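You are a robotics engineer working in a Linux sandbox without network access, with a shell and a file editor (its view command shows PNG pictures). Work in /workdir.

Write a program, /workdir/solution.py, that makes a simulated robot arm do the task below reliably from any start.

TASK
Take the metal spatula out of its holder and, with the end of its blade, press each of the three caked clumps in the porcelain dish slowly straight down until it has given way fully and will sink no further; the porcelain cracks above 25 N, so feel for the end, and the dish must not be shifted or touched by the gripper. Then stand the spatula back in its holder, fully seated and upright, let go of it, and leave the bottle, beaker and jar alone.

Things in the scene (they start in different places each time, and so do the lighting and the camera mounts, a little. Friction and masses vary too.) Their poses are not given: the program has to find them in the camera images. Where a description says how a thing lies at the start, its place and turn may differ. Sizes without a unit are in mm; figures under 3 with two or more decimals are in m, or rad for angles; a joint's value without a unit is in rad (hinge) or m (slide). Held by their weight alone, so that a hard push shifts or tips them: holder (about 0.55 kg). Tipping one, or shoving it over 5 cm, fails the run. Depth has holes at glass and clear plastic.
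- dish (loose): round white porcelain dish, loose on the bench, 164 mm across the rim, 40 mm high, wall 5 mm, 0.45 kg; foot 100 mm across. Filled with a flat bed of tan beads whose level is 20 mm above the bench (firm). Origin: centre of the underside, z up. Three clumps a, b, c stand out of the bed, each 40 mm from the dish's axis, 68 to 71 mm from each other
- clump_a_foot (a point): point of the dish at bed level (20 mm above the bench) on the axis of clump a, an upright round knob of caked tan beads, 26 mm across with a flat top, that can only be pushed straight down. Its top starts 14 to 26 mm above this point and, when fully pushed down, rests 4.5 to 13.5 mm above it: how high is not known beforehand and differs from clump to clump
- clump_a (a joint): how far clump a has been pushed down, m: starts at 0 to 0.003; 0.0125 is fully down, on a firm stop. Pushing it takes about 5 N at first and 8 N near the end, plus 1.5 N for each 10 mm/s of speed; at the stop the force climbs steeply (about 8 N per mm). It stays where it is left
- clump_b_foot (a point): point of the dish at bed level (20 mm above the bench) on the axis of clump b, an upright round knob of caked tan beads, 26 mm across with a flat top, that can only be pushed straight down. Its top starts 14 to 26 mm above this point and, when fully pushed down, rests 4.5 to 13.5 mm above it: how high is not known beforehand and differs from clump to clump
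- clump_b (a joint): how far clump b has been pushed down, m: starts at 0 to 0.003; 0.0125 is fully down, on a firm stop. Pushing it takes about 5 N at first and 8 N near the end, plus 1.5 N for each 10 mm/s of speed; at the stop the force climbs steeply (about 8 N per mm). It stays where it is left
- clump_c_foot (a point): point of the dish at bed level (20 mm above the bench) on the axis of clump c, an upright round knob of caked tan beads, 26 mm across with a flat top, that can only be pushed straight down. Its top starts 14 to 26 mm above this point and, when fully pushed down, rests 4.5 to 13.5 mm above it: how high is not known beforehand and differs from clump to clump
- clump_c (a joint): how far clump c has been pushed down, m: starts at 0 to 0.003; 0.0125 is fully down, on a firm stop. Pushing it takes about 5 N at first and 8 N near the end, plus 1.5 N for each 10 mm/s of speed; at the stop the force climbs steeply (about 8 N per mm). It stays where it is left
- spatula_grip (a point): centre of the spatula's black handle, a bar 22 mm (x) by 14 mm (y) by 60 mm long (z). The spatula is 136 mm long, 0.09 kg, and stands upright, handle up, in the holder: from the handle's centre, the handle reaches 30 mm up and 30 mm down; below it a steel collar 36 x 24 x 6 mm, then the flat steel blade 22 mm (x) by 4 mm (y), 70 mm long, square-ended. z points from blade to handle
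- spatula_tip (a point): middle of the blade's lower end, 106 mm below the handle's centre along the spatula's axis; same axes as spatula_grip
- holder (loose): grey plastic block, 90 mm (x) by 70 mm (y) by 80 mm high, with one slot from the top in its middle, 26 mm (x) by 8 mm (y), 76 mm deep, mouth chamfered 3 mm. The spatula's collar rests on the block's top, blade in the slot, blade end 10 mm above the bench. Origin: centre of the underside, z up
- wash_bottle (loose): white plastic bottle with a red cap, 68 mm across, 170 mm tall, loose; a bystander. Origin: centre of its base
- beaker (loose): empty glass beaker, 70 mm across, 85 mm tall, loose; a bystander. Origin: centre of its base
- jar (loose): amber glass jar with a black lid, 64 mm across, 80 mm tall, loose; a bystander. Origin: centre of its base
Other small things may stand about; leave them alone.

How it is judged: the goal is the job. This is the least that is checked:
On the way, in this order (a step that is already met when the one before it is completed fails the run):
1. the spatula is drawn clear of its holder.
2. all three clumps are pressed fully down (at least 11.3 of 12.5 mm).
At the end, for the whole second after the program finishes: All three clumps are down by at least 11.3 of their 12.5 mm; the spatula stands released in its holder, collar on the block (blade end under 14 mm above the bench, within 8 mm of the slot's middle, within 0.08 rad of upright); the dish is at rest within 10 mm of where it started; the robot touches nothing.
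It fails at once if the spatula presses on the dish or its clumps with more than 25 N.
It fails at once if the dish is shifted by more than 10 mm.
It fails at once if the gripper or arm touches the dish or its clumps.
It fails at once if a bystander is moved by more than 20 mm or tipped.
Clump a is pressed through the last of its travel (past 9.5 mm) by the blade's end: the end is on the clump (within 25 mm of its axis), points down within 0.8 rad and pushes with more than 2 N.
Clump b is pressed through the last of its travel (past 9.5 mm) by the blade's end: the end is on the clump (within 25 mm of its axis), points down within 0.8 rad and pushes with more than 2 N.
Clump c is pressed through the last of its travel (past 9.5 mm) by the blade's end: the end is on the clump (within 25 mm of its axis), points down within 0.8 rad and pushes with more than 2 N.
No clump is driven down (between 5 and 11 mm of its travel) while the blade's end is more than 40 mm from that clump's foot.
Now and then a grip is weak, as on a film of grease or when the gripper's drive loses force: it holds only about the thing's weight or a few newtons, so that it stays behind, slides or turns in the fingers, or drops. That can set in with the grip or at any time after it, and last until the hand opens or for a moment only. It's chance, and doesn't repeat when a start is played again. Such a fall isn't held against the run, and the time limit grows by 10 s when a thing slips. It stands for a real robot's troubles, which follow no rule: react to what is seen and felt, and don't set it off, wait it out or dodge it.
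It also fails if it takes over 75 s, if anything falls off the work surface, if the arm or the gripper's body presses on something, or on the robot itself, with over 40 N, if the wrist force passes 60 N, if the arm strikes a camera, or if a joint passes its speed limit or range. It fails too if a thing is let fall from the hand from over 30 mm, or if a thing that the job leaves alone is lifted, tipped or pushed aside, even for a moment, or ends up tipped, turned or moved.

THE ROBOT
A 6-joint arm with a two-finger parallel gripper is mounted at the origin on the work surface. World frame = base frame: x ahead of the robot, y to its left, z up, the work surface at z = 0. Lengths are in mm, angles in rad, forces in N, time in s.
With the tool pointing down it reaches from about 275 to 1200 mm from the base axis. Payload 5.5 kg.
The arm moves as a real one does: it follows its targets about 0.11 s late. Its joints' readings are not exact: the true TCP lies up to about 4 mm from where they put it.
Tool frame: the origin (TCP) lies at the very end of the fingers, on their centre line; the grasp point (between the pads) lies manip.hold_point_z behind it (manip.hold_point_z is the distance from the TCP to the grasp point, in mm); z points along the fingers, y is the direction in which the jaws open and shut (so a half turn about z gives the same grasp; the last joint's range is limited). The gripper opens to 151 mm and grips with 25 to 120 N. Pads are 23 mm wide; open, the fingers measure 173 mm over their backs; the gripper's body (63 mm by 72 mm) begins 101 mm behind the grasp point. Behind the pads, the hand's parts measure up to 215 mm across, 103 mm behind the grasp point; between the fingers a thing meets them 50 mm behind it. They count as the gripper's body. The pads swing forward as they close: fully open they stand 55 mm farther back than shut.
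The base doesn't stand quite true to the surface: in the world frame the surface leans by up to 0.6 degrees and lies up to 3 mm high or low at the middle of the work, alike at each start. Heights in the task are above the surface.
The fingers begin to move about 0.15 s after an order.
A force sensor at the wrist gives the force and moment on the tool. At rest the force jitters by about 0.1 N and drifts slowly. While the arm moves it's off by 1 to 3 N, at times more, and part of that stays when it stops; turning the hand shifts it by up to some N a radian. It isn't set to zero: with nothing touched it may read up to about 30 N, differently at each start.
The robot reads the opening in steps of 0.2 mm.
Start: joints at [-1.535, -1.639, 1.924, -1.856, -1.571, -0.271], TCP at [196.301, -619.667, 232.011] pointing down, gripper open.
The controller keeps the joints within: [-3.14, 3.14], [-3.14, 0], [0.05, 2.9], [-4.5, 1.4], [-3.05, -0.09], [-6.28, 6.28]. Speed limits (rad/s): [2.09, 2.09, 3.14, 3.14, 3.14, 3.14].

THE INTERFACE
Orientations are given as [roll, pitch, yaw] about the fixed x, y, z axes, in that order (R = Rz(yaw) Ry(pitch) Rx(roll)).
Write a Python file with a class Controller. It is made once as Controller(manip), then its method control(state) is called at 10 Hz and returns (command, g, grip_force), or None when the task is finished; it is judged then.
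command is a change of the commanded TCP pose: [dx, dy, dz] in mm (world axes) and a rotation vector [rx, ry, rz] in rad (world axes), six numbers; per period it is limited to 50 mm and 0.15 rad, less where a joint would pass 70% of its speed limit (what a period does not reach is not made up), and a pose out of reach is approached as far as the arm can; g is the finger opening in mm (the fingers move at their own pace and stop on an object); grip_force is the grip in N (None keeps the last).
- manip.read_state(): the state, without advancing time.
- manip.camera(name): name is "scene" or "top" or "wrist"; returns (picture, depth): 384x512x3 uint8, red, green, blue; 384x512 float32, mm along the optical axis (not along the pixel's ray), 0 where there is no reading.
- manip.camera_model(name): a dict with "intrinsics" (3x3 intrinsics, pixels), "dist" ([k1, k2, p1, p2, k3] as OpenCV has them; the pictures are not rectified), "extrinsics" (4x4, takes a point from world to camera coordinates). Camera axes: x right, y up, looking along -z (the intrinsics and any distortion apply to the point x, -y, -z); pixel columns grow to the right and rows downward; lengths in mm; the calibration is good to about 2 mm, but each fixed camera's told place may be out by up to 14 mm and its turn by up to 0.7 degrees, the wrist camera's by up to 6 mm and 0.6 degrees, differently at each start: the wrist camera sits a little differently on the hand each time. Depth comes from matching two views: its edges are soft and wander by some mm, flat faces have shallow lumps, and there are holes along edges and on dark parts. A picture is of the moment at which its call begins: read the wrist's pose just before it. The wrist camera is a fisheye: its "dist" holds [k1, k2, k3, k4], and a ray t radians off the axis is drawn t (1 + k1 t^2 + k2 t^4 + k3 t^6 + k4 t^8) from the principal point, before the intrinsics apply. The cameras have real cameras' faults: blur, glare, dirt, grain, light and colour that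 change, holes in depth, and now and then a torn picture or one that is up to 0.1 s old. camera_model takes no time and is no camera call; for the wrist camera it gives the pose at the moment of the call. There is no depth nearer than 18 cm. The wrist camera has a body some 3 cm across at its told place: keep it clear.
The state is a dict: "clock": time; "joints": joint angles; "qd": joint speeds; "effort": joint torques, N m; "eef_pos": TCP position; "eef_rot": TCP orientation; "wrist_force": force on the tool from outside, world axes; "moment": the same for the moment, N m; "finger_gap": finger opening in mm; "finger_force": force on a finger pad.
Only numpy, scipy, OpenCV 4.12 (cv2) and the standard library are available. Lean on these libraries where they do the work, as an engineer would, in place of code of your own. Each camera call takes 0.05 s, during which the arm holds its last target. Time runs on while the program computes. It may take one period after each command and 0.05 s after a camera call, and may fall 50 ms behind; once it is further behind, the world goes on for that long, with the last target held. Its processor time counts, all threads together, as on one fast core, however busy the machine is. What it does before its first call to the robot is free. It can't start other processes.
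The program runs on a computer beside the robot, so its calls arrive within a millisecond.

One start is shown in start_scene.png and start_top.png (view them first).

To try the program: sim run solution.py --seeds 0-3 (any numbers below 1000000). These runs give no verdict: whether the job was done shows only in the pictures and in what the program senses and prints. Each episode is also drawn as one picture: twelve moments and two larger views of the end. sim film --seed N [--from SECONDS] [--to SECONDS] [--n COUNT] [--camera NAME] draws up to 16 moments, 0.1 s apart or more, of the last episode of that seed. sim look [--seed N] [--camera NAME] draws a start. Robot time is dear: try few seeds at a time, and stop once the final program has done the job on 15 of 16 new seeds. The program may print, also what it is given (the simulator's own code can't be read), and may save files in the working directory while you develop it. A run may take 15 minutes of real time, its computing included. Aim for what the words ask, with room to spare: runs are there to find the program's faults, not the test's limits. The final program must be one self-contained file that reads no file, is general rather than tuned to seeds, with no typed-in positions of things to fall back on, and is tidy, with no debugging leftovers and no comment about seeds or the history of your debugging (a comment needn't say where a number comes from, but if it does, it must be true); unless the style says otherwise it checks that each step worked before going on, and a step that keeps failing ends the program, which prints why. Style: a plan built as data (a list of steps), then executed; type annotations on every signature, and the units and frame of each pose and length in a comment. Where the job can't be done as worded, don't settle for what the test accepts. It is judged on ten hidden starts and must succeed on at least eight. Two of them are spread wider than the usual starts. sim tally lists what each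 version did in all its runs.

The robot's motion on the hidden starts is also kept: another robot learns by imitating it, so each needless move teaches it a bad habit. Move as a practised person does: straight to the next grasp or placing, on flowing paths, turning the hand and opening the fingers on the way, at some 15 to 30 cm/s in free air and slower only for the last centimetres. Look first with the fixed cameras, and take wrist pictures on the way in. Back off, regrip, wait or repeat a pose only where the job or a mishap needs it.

View /workdir/start_scene.png

View /workdir/start_top.png

```bash
cd /workdir; ls -la; sim --help; sim run --help; sim look --help; sim film --help; python3 -V; nproc
```

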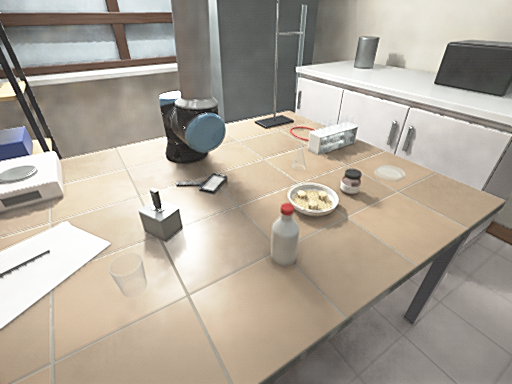

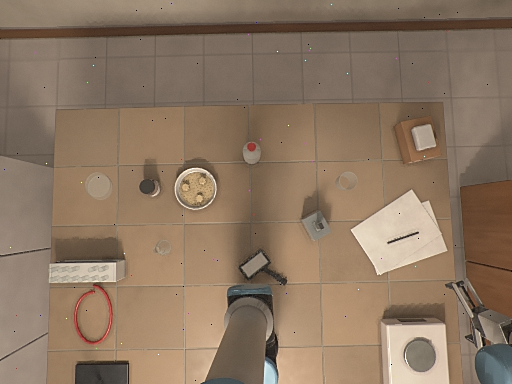

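```text
total 548
drwxr-xr-x  3 agent agent   4096 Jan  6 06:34 .
drwxr-xr-x 23 root  root    4096 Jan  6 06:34 ..
drwxr-xr-x  2 agent agent   4096 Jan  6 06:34 pics
-rw-r--r--  1 agent agent 299608 Jan  1  1970 start_scene.png
-rw-r--r--  1 agent agent 244010 Jan  1  1970 start_top.png
usage: sim [-h] {run,look,film,tally} ...

positional arguments:
  {run,look,film,tally}

options:
  -h, --help            show this help message and exit
usage: sim run [-h] [--seeds SEEDS] [--film] program

positional arguments:
  program

options:
  -h, --help     show this help message and exit
  --seeds SEEDS
  --film
usage: sim look [-h] [--seed SEED] [--camera CAMERA]

options:
  -h, --help       show this help message and exit
  --seed SEED
  --camera CAMERA
usage: sim film [-h] [--seed SEED] [--from START] [--to STOP] [--n N]
                [--camera CAMERA]

options:
  -h, --help       show this help message and exit
  --seed SEED
  --from START
  --to STOP
  --n N
  --camera CAMERA
Python 3.13.15
4
```

```bash
cd /workdir; mkdir -p data; cat > cap.py <<'E'
import numpy as np, pickle, time, os
class Controller:
    def __init__(s, manip):
        s.m=manip
        print([a for a in dir(manip) if not a.startswith('_')], manip.hold_point_z)
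    def control(s, st):
        d={'st':st}
        for n in ('scene','top','wrist'):
            d[n]=(s.m.camera_model(n),)+tuple(s.m.camera(n))
        d['top2']=(s.m.camera_model('top'),)+tuple(s.m.camera('top'))
        k=len(os.listdir('/workdir/data'))
        pickle.dump(d,open(f'/workdir/data/s{time.time():.2f}.pkl','wb'))
        np.set_printoptions(precision=3,suppress=True)
        print(st)
        for n in ('scene','top','wrist'): print(n,d[n][0])
        return None
E
sim run cap.py --seeds 0-1; ls data pics; python3 -c "import matplotlib"
```

```text
seed 0: ran (1.5 s)
  peaks (forces smoothed over 0.04 s; joint_speed as a share of its limit): {'wrist_N': 0.04, 'joint_speed': 0.0}
  printed:
    ['Unreachable', 'camera', 'camera_model', 'hold_point_z', 'read_state'] 18.0
    {'clock': 0.0, 'joints': array([-1.535, -1.639,  1.924, -1.856, -1.571, -0.271]), 'qd': array([ 0.001, -0.   , -0.002, -0.001, -0.001, -0.   ]), 'effort': array([  0.241, -40.865, -47.102,  -4.545,   0.002,   0.013]), 'eef_pos': array([ 196.286, -619.642,  231.988]), 'eef_rot': array([-3.142,  0.   , -1.264]), 'wrist_force': array([ 2.322,  4.327, -7.239]), 'moment': array([ 0.146, -0.009,  0.042]), 'finger_force': 0.0, 'finger_gap': 150.809}
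    scene {'intrinsics': array([[269.369,   0.   , 255.5  ],
           [  0.   , 269.369, 191.5  ],
           [  0.   ,   0.   ,   1.   ]]), 'dist': array([ 0.003, -0.   ,  0.   ,  0.   ,  0.   ]), 'extrinsics': array([[    0.551,     0.834,     0.001,  -315.911],
           [   -0.492,     0.325,     0.808,   206.438],
           [    0.674,    -0.446,     0.59 , -1245.504],
           [    0.   ,     0.   ,     0.   ,     1.   ]])}
    top {'intrinsics': array([[313.048,   0.   , 253.236],
           [  0.   , 312.592, 189.604],
           [  0.   ,   0.   ,   1.   ]]), 'dist': array([-0.054,  0.062,  0.   ,  0.001, -0.021]), 'extrinsics': array([[   -0.013,    -1.   ,     0.008,    -5.723],
           [    0.997,    -0.012,     0.072,  -595.633],
           [   -0.072,     0.009,     0.997, -1192.465],
           [    0.   ,     0.   ,     0.   ,     1.   ]])}
    wrist {'intrinsics': array([[212.116,   0.   , 252.668],
           [  0.   , 212.38 , 190.9  ],
           [  0.   ,   0.   ,   1.   ]]), 'dist': array([-0.018, -0.001, -0.001,  0.   ]), 'extrinsics': array([[  -0.954,   -0.301,   -0.001,  -23.24 ],
           [   0.286,   -0.904,   -0.318, -554.299],
           [   0.095,   -0.303,    0.948, -665.302],
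           [   0.   ,    0.   ,    0.   ,    1.   ]])}
seed 1: ran (1.5 s)
  peaks (forces smoothed over 0.04 s; joint_speed as a share of its limit): {'wrist_N': 0.04, 'joint_speed': 0.0}
  printed:
    ['Unreachable', 'camera', 'camera_model', 'hold_point_z', 'read_state'] 18.0
    {'clock': 0.0, 'joints': array([-1.535, -1.639,  1.924, -1.856, -1.571, -0.271]), 'qd': array([-0.   ,  0.   , -0.001, -0.001,  0.003,  0.001]), 'effort': array([  0.248, -40.906, -47.086,  -4.54 ,   0.037,   0.029]), 'eef_pos': array([ 196.308, -619.671,  232.002]), 'eef_rot': array([-3.142, -0.   , -1.264]), 'wrist_force': array([ 0.607, -4.221, -1.869]), 'moment': array([0.016, 0.002, 0.011]), 'finger_force': 0.0, 'finger_gap': 150.809}
    scene {'intrinsics': array([[269.369,   0.   , 255.5  ],
           [  0.   , 269.369, 191.5  ],
           [  0.   ,   0.   ,   1.   ]]), 'dist': array([ 0.003, -0.   ,  0.   ,  0.   ,  0.   ]), 'extrinsics': array([[    0.575,     0.818,     0.007,  -338.835],
           [   -0.457,     0.314,     0.832,   196.526],
           [    0.679,    -0.482,     0.554, -1232.266],
           [    0.   ,     0.   ,     0.   ,     1.   ]])}
    top {'intrinsics': array([[313.048,   0.   , 253.236],
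           [  0.   , 312.592, 189.604],
           [  0.   ,   0.   ,   1.   ]]), 'dist': array([-0.054,  0.062,  0.   ,  0.001, -0.021]), 'extrinsics': array([[   -0.02 ,    -1.   ,    -0.001,    22.171],
           [    0.996,    -0.02 ,     0.083,  -581.661],
           [   -0.083,     0.   ,     0.997, -1203.009],
           [    0.   ,     0.   ,     0.   ,     1.   ]])}
    wrist {'intrinsics': array([[212.116,   0.   , 252.668],
           [  0.   , 212.38 , 190.9  ],
           [  0.   ,   0.   ,   1.   ]]), 'dist': array([-0.018, -0.001, -0.001,  0.   ]), 'extrinsics': array([[  -0.954,   -0.301,   -0.001,  -23.238],
           [   0.286,   -0.904,   -0.318, -554.298],
           [   0.095,   -0.303,    0.948, -665.307],
           [   0.   ,    0.   ,    0.   ,    1.   ]])}
2 run
data:
s1799217307.33.pkl
s1799217307.36.pkl

pics:
Traceback (most recent call last):
  File "<string>", line 1, in <module>
    import matplotlib
ModuleNotFoundError: No module named 'matplotlib'
```

```bash
cd /workdir; sim run cap.py --seeds 2-9 | grep seed; sim tally; cat > v.py <<'E'
import pickle,glob,cv2,numpy as np
fs=sorted(glob.glob('data/s*.pkl'))
D=[pickle.load(open(f,'rb')) for f in fs]
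for n in ('top','scene','wrist'):
    ims=[d[n][1][...,::-1] for d in D[:9]]
    cv2.imwrite(f'pics/all_{n}.png',np.vstack([np.hstack(ims[i*3:i*3+3]) for i in range(3)]))
E
python3 v.py; ls pics
```

View /workdir/pics/all_top.png

View /workdir/pics/all_scene.png

View /workdir/pics/all_wrist.png

```text
seed 2: ran (1.5 s)
seed 3: ran (1.5 s)
seed 4: ran (1.5 s)
seed 5: ran (1.5 s)
seed 6: ran (1.5 s)
seed 7: ran (1.5 s)
seed 8: ran (1.5 s)
seed 9: ran (1.5 s)
version 1, cap.py: 10 runs, on seeds 0-9; peak wrist force 0 N, highest fall 0 mm, largest shift of a thing to be left alone 0 mm
The program as it stands hasn't run.
all_scene.png
all_top.png
all_wrist.png
```

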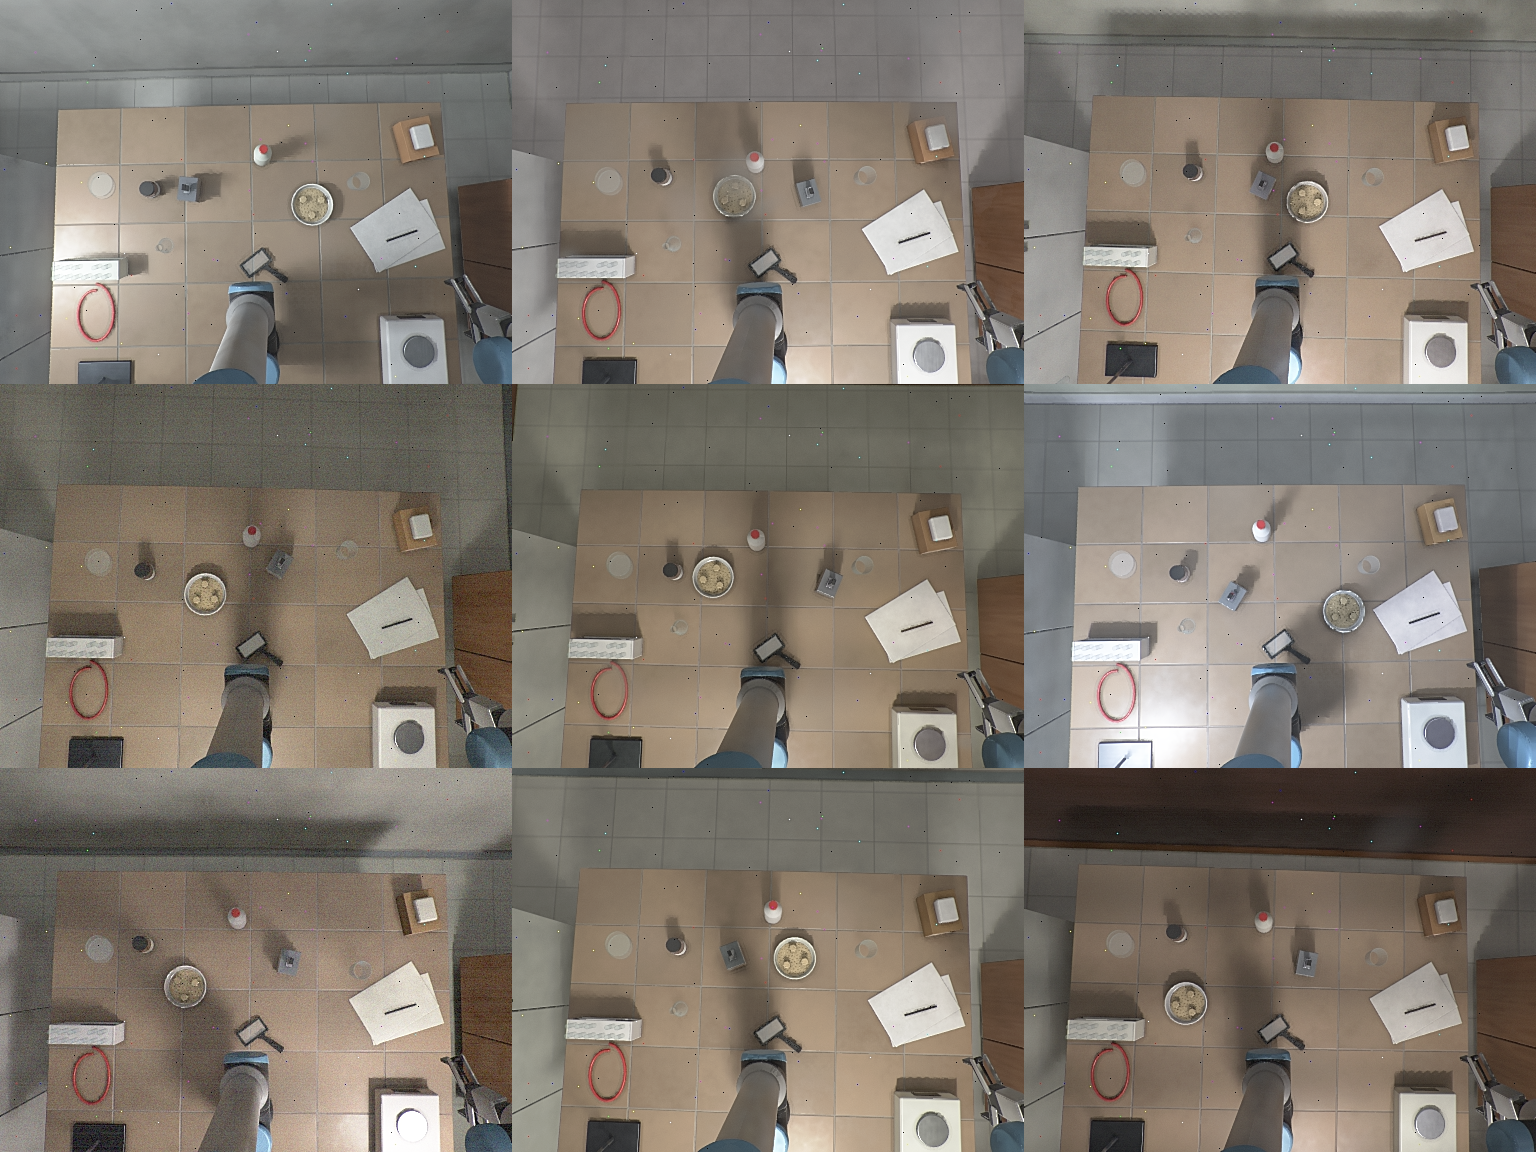

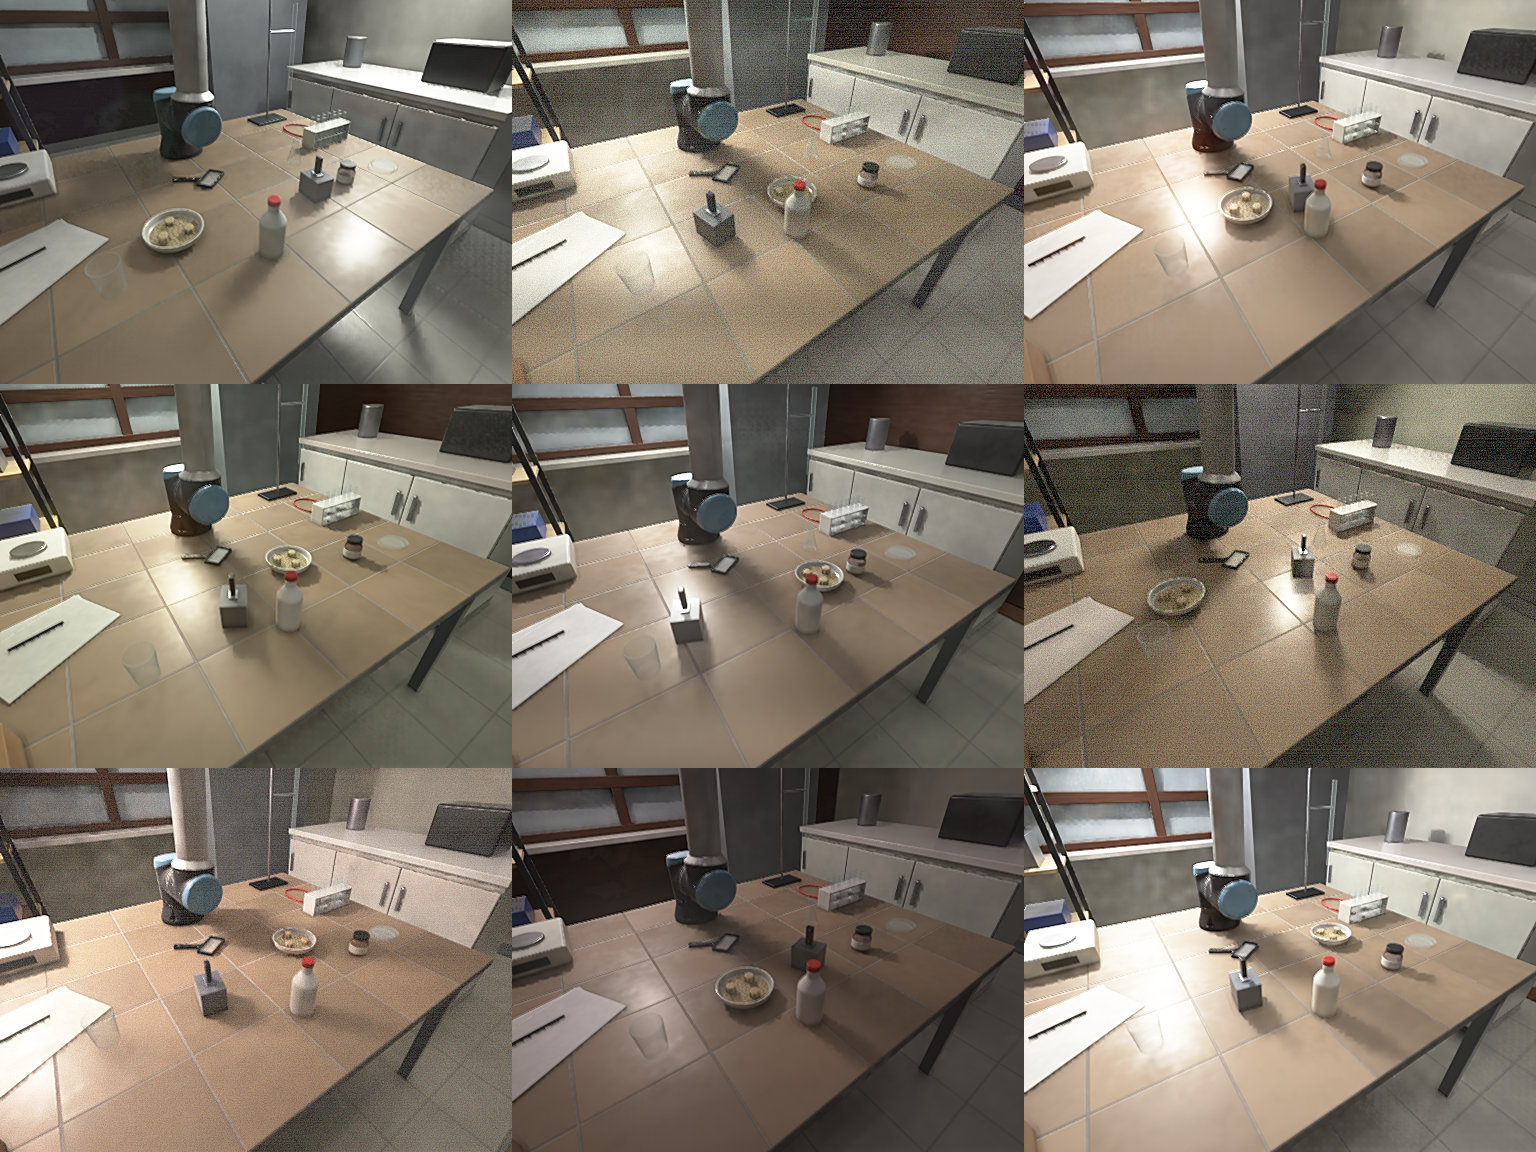

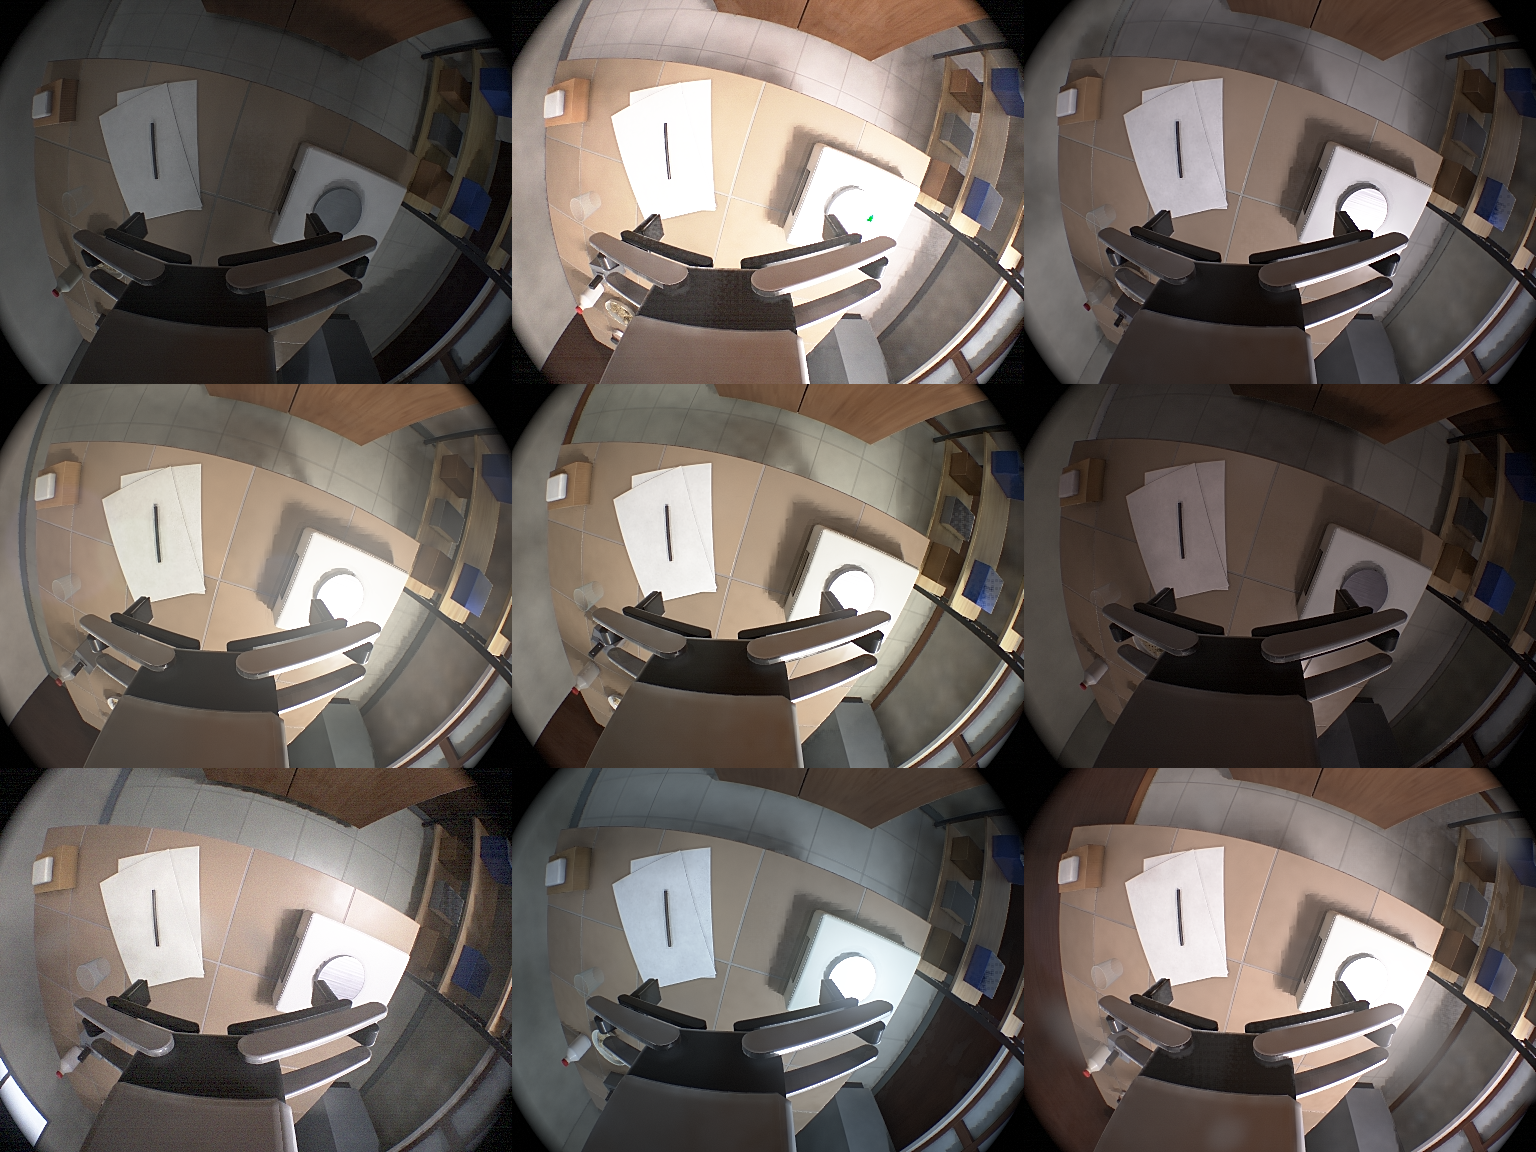

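```bash
cd /workdir; cat > u.py <<'E'
import pickle,glob,cv2,numpy as np
from scipy.spatial.transform import Rotation as Ro
np.set_printoptions(precision=3,suppress=True,linewidth=160)
def load(): return [pickle.load(open(f,'rb')) for f in sorted(glob.glob('data/s*.pkl'))]
def rays(m):
    u,v=np.meshgrid(np.arange(512.),np.arange(384.)); p=np.stack([u,v],-1).reshape(-1,1,2)
    K=np.array(m['intrinsics']);d=np.array(m['dist'],float)
    q=(cv2.fisheye.undistortPoints(p,K,d) if len(d)==4 else cv2.undistortPoints(p,K,d)).reshape(384,512,2)
    return np.dstack([q[...,0],-q[...,1],-np.ones((384,512))])
def cloud(m,dep):
    T=np.linalg.inv(m['extrinsics']); P=(rays(m)*dep[...,None])@T[:3,:3].T+T[:3,3]; P[dep<=0]=np.nan; return P
def col(z,a,b):
    im=cv2.applyColorMap(np.clip((np.nan_to_num(z)-a)/(b-a)*255,0,255).astype(np.uint8),cv2.COLORMAP_TURBO); im[np.isnan(z)]=0; return im
E
cat > v.py <<'E'
from u import *
D=load()
d=D[0];st=d['st'];T=np.linalg.inv(d['wrist'][0]['extrinsics']);R=Ro.from_euler('xyz',st['eef_rot']).as_matrix()
print(R.T@(T[:3,3]-st['eef_pos']));print(R.T@T[:3,:3])
for n in('top','scene'):print(np.linalg.inv(d[n][0]['extrinsics'])[:3,3])
rows=[]
for d in D[:4]:
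    P=cloud(d['top'][0],d['top'][2]);S=cloud(d['scene'][0],d['scene'][2])
    a=col(P[...,2],-20,150)[130:260,130:390];b=col(S[...,2],-20,150)[150:280,120:380]
    rows.append(cv2.resize(np.hstack([a,b]),None,fx=3,fy=3,interpolation=0))
cv2.imwrite('pics/h.png',np.vstack(rows))
d=D[2];cv2.imwrite('pics/w.png',col(cloud(d['wrist'][0],d['wrist'][2])[...,2],-20,100))
E
python3 v.py
```

View /workdir/pics/h.png

View /workdir/pics/w.png

```text
[  86.88    24.018 -222.772]
[[-0.001  0.948  0.318]
 [ 1.     0.     0.001]
 [ 0.001  0.318 -0.948]]
[ 480.481   10.839 1247.025]
[1120.955 -377.951  522.039]
```

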